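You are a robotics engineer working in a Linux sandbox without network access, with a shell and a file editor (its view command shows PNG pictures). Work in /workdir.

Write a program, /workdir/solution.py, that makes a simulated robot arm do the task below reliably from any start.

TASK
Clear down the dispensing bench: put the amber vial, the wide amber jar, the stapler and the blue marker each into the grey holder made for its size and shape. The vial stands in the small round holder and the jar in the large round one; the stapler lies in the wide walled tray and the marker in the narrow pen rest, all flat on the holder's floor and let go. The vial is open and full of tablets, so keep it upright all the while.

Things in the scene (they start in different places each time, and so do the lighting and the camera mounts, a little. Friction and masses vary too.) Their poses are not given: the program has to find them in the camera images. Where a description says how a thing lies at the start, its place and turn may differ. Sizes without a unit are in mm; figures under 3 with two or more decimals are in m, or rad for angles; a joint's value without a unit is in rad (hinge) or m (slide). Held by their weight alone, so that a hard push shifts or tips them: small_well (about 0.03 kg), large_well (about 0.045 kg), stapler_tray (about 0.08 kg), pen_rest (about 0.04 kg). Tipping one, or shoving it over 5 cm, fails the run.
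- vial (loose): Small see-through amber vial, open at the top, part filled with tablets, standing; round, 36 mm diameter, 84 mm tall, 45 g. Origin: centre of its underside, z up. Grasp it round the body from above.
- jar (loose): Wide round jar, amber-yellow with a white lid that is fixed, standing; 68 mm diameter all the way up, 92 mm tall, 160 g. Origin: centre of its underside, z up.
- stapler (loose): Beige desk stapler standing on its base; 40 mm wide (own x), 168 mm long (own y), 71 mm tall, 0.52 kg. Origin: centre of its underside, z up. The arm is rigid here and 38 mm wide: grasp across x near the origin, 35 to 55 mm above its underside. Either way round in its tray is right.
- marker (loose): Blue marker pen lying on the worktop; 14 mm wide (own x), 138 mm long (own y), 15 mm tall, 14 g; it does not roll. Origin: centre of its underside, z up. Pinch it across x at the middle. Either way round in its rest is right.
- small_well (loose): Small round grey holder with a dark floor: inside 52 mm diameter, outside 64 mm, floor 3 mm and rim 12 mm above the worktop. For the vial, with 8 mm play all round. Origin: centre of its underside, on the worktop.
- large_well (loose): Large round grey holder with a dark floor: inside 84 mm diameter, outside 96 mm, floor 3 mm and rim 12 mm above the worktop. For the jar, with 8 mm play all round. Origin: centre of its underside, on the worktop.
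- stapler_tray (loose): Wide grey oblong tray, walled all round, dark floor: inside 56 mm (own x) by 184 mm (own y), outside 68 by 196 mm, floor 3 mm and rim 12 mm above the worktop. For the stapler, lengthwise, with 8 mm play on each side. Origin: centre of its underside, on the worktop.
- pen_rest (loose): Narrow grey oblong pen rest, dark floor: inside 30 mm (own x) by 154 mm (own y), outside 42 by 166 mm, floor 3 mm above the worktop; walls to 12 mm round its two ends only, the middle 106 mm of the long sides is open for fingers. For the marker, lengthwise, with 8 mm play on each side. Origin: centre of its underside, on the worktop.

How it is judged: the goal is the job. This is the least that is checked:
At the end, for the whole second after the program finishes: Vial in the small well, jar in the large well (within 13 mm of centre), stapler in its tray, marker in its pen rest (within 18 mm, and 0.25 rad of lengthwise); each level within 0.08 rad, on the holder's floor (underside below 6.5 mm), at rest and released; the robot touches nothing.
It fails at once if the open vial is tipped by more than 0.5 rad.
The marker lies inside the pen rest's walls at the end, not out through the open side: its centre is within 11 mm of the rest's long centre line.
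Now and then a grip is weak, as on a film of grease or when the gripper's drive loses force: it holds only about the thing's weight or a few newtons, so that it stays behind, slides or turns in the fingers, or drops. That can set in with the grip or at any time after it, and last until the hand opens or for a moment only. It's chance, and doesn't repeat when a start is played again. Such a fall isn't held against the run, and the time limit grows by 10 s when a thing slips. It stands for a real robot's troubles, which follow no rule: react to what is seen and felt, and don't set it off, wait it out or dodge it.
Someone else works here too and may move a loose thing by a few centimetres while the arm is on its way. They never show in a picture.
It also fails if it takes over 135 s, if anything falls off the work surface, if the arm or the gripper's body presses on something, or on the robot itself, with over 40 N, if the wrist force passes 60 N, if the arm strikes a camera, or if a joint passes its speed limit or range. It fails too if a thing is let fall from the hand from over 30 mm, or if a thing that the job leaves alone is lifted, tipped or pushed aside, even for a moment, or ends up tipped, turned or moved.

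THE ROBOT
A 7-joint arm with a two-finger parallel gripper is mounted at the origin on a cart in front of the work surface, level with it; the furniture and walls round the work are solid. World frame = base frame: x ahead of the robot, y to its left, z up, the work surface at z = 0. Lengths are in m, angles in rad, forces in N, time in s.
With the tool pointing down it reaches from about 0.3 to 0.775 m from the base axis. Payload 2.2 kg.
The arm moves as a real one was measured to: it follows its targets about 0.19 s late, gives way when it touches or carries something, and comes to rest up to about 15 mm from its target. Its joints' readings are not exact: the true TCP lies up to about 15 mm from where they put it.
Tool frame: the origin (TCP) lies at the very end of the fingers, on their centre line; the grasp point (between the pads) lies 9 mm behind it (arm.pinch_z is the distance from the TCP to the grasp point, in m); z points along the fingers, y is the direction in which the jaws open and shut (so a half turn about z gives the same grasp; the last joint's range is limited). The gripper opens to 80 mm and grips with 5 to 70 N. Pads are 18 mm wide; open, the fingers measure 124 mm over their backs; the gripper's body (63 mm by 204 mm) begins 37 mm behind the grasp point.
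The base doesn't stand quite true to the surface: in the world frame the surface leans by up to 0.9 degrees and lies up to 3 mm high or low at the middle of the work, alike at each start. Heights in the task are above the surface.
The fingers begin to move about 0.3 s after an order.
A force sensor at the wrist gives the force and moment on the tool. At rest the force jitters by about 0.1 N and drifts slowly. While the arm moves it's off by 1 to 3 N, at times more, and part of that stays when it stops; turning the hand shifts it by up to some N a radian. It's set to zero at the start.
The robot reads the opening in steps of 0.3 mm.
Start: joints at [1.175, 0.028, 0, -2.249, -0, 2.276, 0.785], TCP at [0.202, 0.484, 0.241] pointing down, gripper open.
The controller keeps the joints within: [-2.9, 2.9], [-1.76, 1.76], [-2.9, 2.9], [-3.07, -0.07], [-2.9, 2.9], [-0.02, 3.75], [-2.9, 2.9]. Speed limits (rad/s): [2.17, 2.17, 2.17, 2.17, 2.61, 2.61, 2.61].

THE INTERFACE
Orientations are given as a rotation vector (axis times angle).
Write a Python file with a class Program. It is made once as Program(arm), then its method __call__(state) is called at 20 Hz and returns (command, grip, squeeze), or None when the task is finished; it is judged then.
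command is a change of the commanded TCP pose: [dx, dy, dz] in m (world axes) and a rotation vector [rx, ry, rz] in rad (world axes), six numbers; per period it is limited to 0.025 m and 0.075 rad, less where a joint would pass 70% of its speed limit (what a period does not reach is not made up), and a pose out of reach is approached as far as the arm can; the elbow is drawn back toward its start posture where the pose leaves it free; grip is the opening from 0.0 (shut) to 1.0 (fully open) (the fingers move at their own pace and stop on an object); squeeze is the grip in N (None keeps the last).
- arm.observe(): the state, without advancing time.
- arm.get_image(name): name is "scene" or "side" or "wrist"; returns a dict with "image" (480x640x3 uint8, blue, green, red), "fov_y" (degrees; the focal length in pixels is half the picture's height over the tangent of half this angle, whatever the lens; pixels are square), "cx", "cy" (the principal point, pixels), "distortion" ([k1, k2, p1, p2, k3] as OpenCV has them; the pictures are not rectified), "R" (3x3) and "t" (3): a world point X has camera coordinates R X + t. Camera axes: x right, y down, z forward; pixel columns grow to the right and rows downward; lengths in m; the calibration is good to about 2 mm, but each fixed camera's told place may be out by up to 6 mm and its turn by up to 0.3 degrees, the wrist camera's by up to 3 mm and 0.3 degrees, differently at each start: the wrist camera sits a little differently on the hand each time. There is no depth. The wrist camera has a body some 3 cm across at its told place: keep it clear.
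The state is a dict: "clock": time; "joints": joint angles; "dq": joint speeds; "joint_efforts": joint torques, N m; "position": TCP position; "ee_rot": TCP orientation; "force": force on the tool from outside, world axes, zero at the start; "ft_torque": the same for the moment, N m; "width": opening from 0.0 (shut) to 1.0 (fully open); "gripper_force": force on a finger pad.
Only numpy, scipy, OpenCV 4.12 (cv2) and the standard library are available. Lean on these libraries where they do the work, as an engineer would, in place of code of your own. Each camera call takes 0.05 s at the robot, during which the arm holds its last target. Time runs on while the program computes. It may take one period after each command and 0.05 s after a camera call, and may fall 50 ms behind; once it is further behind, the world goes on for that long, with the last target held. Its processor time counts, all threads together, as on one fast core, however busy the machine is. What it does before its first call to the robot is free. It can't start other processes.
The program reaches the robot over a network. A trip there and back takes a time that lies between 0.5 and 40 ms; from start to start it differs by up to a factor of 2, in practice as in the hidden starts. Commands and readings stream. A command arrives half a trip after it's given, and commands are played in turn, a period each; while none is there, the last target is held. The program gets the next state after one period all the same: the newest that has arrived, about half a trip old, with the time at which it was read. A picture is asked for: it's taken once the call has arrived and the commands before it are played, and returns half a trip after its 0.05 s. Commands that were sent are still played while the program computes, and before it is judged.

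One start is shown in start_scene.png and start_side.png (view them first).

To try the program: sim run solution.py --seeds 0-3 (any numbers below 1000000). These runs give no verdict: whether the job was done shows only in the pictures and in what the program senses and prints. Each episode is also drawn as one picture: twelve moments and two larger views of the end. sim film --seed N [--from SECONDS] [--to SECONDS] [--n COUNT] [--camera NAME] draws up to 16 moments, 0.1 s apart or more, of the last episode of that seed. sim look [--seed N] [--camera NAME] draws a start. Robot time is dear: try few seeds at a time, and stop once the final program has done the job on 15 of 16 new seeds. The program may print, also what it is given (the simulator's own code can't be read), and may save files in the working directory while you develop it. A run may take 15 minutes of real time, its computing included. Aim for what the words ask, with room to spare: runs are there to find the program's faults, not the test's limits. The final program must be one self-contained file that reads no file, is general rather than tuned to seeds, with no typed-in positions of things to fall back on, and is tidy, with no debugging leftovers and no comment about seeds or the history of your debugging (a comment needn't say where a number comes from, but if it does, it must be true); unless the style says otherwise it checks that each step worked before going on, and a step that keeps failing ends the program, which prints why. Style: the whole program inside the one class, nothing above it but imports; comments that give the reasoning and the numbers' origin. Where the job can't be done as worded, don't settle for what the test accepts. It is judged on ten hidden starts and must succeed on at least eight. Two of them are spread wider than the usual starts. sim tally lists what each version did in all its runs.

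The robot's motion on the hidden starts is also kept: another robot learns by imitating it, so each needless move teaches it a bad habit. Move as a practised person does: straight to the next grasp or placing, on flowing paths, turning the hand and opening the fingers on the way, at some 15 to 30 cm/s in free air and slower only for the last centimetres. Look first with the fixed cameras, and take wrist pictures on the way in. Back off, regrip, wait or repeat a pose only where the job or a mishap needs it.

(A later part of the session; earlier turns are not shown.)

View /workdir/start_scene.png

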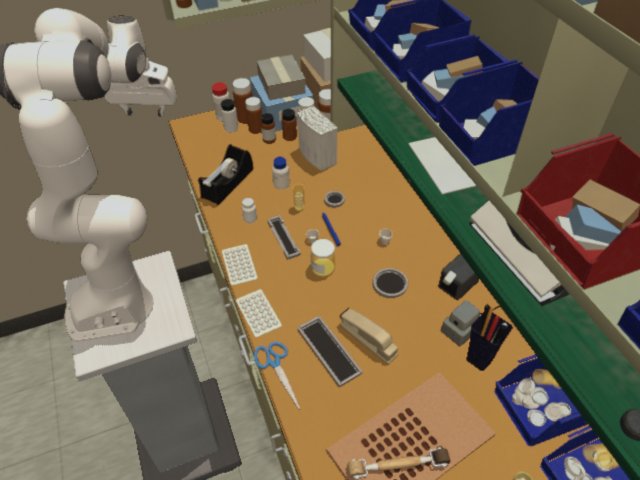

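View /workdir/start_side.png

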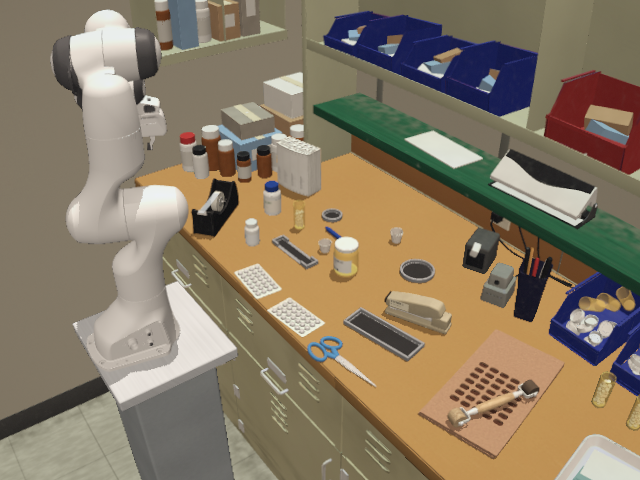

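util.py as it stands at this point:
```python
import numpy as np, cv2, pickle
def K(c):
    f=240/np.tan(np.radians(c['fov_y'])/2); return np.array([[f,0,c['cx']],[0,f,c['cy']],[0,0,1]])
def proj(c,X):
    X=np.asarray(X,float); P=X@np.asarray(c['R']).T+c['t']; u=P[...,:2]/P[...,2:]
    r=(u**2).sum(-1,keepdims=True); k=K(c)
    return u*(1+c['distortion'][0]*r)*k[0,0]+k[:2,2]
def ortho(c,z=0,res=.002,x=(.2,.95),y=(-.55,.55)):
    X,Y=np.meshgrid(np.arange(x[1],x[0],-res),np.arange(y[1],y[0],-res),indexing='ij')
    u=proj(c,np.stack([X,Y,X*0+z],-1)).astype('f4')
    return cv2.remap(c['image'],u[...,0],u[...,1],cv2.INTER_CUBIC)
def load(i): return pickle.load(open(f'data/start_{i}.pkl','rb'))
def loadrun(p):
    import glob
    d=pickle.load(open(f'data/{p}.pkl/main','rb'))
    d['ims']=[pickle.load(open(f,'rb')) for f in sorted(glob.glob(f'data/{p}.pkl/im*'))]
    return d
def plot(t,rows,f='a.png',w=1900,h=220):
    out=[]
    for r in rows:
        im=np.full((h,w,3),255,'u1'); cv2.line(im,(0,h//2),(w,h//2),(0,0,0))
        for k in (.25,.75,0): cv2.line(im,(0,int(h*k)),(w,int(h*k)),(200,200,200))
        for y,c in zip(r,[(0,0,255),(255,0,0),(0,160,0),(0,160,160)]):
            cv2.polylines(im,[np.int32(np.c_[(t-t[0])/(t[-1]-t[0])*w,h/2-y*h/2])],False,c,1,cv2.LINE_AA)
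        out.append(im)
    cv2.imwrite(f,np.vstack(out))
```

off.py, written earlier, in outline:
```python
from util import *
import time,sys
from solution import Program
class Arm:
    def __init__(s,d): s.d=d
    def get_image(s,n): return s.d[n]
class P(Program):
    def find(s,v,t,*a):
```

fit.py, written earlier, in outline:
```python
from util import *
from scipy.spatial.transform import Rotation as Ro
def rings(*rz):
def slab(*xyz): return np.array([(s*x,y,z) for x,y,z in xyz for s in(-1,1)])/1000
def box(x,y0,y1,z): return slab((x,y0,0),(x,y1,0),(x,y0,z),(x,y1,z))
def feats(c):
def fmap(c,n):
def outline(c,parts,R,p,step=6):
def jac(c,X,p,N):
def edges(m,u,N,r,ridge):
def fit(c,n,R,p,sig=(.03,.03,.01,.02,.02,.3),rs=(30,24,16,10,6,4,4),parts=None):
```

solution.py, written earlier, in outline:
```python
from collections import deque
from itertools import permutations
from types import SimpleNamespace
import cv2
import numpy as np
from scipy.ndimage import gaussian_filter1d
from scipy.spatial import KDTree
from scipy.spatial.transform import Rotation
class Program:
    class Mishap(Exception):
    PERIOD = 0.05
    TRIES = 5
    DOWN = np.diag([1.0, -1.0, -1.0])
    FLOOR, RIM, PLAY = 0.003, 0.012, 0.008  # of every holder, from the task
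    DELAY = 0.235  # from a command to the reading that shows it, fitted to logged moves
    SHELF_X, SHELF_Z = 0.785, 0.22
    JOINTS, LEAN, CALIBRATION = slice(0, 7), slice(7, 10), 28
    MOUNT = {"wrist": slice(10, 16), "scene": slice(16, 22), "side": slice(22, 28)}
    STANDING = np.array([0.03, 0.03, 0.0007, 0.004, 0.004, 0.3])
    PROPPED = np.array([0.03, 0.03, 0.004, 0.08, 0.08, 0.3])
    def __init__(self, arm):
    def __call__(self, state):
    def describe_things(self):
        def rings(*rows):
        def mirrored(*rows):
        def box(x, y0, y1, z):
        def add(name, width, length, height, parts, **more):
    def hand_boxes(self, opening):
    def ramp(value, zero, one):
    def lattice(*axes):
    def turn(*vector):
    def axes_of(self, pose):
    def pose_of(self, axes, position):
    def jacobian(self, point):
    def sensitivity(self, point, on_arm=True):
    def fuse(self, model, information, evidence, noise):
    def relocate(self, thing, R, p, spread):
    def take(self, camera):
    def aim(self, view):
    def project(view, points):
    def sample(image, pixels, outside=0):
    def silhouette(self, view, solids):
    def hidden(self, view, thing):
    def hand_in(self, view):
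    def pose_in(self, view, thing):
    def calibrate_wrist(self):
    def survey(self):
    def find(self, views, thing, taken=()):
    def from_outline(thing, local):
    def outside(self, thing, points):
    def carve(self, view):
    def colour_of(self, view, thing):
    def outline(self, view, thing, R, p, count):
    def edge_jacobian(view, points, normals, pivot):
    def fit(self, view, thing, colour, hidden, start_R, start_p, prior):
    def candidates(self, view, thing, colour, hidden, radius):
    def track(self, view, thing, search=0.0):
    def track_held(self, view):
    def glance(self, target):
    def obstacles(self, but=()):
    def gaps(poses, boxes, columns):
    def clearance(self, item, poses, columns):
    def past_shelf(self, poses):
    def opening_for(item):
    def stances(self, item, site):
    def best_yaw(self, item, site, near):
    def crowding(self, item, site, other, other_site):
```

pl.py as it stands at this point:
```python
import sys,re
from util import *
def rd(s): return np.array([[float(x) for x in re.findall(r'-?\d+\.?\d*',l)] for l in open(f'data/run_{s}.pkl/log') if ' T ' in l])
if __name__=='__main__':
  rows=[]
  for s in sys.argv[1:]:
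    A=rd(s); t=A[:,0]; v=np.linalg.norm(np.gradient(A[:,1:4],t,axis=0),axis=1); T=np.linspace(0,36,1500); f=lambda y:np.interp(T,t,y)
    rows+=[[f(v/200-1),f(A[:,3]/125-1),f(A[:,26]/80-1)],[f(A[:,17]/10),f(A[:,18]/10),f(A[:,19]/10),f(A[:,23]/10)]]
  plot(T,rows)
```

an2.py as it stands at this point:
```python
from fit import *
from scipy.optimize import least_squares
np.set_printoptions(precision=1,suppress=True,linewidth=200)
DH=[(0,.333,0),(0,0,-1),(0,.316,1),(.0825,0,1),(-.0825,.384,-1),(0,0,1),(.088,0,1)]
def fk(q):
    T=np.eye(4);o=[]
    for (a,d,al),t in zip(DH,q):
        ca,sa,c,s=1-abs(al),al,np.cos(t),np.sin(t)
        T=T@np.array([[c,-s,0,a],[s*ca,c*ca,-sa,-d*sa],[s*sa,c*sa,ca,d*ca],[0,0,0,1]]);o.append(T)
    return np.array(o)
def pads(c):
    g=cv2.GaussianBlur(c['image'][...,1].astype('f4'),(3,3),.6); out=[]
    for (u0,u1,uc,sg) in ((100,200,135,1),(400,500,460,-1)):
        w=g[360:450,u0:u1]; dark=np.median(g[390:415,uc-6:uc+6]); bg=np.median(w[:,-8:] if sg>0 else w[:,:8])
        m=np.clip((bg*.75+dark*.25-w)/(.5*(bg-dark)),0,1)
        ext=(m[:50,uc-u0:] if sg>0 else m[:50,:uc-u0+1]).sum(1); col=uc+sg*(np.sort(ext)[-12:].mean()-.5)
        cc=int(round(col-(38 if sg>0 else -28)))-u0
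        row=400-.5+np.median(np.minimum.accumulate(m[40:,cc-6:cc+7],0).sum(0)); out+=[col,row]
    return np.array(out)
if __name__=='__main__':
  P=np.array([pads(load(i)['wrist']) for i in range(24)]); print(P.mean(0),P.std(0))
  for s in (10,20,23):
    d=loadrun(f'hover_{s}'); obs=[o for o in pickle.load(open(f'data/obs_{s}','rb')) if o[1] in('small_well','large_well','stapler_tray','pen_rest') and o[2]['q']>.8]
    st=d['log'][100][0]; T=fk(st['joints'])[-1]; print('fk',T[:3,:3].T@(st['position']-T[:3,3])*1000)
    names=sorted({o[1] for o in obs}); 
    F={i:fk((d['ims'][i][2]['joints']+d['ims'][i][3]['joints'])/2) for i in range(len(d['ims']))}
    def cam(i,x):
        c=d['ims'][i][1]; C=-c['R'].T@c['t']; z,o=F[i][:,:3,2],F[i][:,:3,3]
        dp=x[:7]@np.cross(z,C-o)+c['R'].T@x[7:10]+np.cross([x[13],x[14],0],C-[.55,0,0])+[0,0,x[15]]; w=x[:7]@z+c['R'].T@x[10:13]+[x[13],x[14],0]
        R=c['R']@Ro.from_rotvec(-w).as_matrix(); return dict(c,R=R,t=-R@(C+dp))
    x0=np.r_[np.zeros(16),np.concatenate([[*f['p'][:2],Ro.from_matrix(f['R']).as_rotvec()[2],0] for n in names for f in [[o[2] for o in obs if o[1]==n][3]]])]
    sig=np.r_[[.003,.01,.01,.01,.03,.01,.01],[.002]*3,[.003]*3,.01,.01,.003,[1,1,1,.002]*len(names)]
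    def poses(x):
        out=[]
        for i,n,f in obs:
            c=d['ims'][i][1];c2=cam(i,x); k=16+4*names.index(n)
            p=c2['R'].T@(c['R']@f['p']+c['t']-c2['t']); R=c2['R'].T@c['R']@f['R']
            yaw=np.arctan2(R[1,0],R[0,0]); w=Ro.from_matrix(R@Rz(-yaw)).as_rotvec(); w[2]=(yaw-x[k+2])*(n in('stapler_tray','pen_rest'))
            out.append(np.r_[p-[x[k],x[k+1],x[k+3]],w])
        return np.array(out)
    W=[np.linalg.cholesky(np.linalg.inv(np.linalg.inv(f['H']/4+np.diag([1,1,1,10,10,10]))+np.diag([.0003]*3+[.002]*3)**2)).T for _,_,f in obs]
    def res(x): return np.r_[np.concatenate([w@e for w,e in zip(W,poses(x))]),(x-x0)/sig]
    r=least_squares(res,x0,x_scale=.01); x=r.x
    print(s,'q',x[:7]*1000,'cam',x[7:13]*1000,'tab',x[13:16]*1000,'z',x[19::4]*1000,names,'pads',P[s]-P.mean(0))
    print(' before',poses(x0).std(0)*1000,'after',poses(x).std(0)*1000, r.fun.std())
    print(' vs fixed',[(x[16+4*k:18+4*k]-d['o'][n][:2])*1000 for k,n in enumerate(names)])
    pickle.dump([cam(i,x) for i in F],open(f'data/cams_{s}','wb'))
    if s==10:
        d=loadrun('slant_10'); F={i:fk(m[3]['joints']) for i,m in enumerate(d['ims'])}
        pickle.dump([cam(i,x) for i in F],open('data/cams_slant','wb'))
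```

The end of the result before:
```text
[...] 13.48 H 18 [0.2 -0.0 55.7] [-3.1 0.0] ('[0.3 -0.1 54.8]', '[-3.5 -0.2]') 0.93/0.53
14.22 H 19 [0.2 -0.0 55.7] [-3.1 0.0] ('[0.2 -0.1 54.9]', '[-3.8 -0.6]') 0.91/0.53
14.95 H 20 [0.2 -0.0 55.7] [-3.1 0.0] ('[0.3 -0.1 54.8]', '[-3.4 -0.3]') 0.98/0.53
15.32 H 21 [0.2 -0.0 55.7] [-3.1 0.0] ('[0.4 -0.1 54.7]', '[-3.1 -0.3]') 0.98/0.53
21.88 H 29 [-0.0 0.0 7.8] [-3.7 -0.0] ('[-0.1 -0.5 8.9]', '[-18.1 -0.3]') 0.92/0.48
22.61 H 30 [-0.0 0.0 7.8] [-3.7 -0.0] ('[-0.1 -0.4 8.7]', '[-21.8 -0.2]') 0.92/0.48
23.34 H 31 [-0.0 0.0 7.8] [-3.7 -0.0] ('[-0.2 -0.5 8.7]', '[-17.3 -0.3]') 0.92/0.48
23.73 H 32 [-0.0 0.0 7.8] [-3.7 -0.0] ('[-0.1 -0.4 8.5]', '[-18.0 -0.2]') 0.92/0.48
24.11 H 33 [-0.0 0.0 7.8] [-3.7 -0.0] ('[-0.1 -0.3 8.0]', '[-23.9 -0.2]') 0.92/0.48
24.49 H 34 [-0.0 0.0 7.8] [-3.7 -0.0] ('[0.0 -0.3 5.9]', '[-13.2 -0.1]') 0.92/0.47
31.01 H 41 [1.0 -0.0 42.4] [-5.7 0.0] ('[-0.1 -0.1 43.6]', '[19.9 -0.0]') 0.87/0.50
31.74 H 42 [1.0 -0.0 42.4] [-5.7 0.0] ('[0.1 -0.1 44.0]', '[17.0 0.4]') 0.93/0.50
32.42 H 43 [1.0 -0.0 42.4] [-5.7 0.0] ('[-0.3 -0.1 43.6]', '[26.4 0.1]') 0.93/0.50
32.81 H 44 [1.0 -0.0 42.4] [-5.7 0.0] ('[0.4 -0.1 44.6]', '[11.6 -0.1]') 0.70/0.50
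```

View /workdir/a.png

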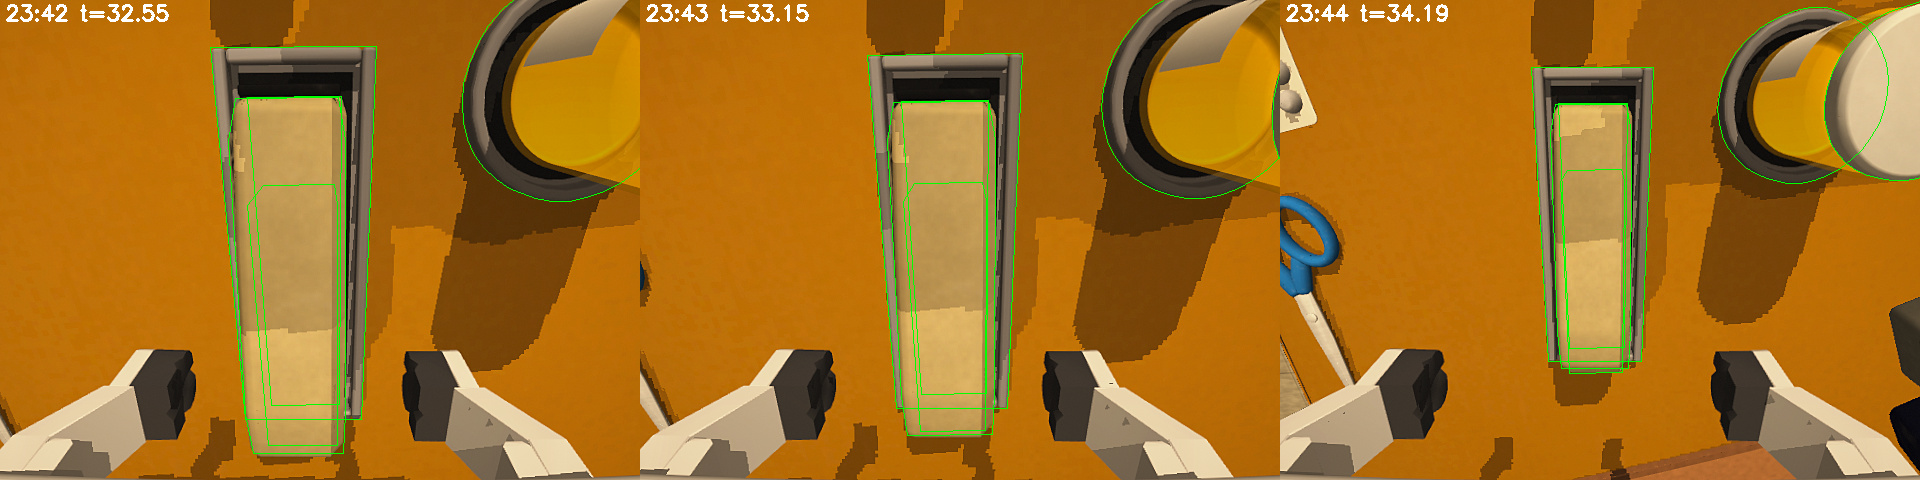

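```bash
cd /workdir; cat > shape.py <<'E'
import glob,sys
from util import *
from solution import Program
from off import Arm
from fit import slab,Rz
from scipy.optimize import least_squares
np.set_printoptions(precision=1,suppress=True,linewidth=200)
p=Program(Arm(None)); p.clock=0; S=p.stapler
def view(c,R,C,st):
    p.arm.d={'wrist':c}; p.state=st; v=p.take('wrist'); v.R,v.place=R,C; v.col=p.colour_of(v,S); v.im=c['image']; return v
G=[]
for s in sys.argv[1:]:
    A=[pickle.load(open(f,'rb')) for f in sorted(glob.glob(f'data/run_{s}.pkl/im*'))[3:]]
    k=[i for i,a in enumerate(A) if a[5]=='stapler'][0]
    log=[l.split() for l in open(f'data/run_{s}.pkl/log')]; tp=float([l for l in log if l[1:4]==['e','place','stapler']][0][0])
    A=[a for a in A if a[4]['clock']<tp and a[0]['fov_y']>60]; R,P=[t[1:] for t in A[-1][3] if t[0]=='stapler'][0]
    G.append([np.r_[P[:2],np.arctan2(R[1,0],R[0,0])],[view(*a[:3],a[4]) for a in A]])
    if s in('10','20','23'):
        cs=pickle.load(open(f'data/cams_{s}','rb'))[::2]+(pickle.load(open('data/cams_slant','rb')) if s=='10' else [])
        off={'10':(1,7),'20':(0,-3),'23':(0,0)}[s]
        G.append([G[-1][0]+np.r_[off,0]/1000,[view(c,c['R'],-c['R'].T@c['t'],A[0][4]) for c in cs]])
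def mk(v): return [slab((v[0],v[1],0),(v[0],v[1],v[2]),(v[3],-84,0),(v[3],-84,v[2])),slab((v[4],-v[5],5),(v[4],-v[5],v[6]),(v[4],40,v[6]),(v[4],40,5)),slab(*v[7:].reshape(-1,3))]
v0=np.array([20,79,10,19,16,83,34, 16,78,46, 19,72,25, 19,72,44, 16,30,61, 16,-30,71, 19,-30,64, 16,-60,65, 19,-60,60, 19,-60,35],float); v=v0.copy()
def dist(vw,parts,R,P,q):
    o=[]
    for V in parts:
        L=(V@R.T+P-vw.place)@vw.R.T; u=L[:,:2]/L[:,2:]; u=u*(1+vw.k1*(u**2).sum(1,keepdims=True))*vw.focal+vw.centre
        i=cv2.convexHull(u.astype('f4'),returnPoints=False)[:,0]; u=u[np.r_[i,i[0]]]; e=np.diff(u,axis=0); n=np.c_[e[:,1],-e[:,0]]/np.hypot(*e.T)[:,None]
        o.append((q@n.T-(u[:-1]*n).sum(1)).max(1))
    return np.min(o,0)
from fit import edges
for r in (20,12,8,6,6):
    S.parts=mk(v); O=[]
    for g,(ps,vs) in enumerate(G):
        for vw in vs:
            if abs(p.project(vw,np.r_[ps[:2],.03])-(320,220)).max()>290: continue
            X,N=p.outline(vw,S,Rz(ps[2]),np.r_[ps[:2],0],100); u=p.project(vw,X)
            ok=(u[:,0]>4)&(u[:,0]<635)&(u[:,1]>4)&(u[:,1]<445)&~((u[:,1]>330)&((u[:,0]<215)|(u[:,0]>385)))
            if ok.mean()>.45:
                u,N=u[ok],N[ok]; e,ok=edges(vw.col,u,N,r,False)
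                if ok.mean()>.6: O.append((g,vw,(u+N*e[:,None])[ok]))
    n=len(v)
    def res(x):
        ps=x[n:].reshape(-1,3)/1000; parts=mk(x[:n]); Rs=[Rz(q[2]) for q in ps]
        return np.r_[np.concatenate([dist(vw,parts,Rs[g],np.r_[ps[g,:2],0],q) for g,vw,q in O]),np.repeat((x[:n]-v0)*(.1 if r<20 else 1),10)]
    o=least_squares(res,np.r_[v,np.ravel([g[0] for g in G])*1000],loss='soft_l1',f_scale=1,max_nfev=15); v=o.x[:n]
    for g,q in zip(G,o.x[n:].reshape(-1,3)): g[0]=q/1000
    print(v,len(O),np.median(abs(o.fun)),(abs(o.fun)>3).mean())
L=[]
for g,vw,q in O[::len(O)//12][:12]:
    im=vw.im.copy(); S.parts=mk(v); X,N=p.outline(vw,S,Rz(G[g][0][2]),np.r_[G[g][0][:2],0],150)
    for u in p.project(vw,X): cv2.circle(im,np.int32(u.round()),1,(0,255,0))
    L.append(im)
cv2.imwrite('a.png',np.vstack([np.hstack(L[i:i+3]) for i in range(0,12,3)]))
E
python3 shape.py 10 20 23 1
```

View /workdir/a.png

```text
[ 19.6  78.   10.2  19.8  17.5  85.2  37.8  15.7  78.2  45.   19.7  73.   24.9  19.6  70.7  47.   17.2  30.   61.2  14.7 -29.9  70.9  19.1 -30.   64.5  15.4 -60.8  64.4  19.  -59.3  60.   19.9 -61.2
  35. ] 37 0.8249359245921539 0.13582089552238805
[ 19.5  75.8  13.6  19.9  17.5  86.   38.4  16.6  75.8  45.4  20.   72.7  25.9  19.4  63.2  50.6  17.5  22.4  61.2  12.4 -36.7  74.3  19.  -27.9  63.8  15.8 -60.1  66.7  18.3 -55.3  65.9  19.8 -70.8
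  36.3] 35 0.6420984146998165 0.08427299703264095
[ 19.4  75.9  13.4  19.9  17.2  86.2  38.3  16.8  75.7  45.7  20.   72.7  23.7  19.3  62.6  51.6  17.8  24.8  60.2  13.  -32.8  74.1  18.9 -31.8  65.3  14.  -61.8  65.3  17.9 -56.6  66.9  19.7 -74.3
  34.3] 35 0.5966607883058259 0.07049763033175356
[ 19.4  75.5  14.3  20.   17.1  86.7  38.2  16.5  75.   46.1  20.2  71.9  22.8  19.4  62.4  51.4  17.9  27.3  59.4  14.6 -33.2  72.5  18.7 -33.5  66.4  14.5 -62.9  64.7  17.8 -57.3  67.   19.4 -74.3
  37.7] 35 0.5761713966991806 0.06018657839301836
[ 19.4  77.4  12.1  19.9  17.1  84.9  38.3  16.6  76.8  46.1  20.2  74.4  24.4  19.4  64.   51.5  17.8  26.9  60.   14.7 -31.8  72.3  18.8 -31.8  66.1  14.4 -61.3  64.4  17.8 -54.9  67.2  19.5 -72.6
  37.9] 35 0.5934698551337192 0.06172839506172839
```

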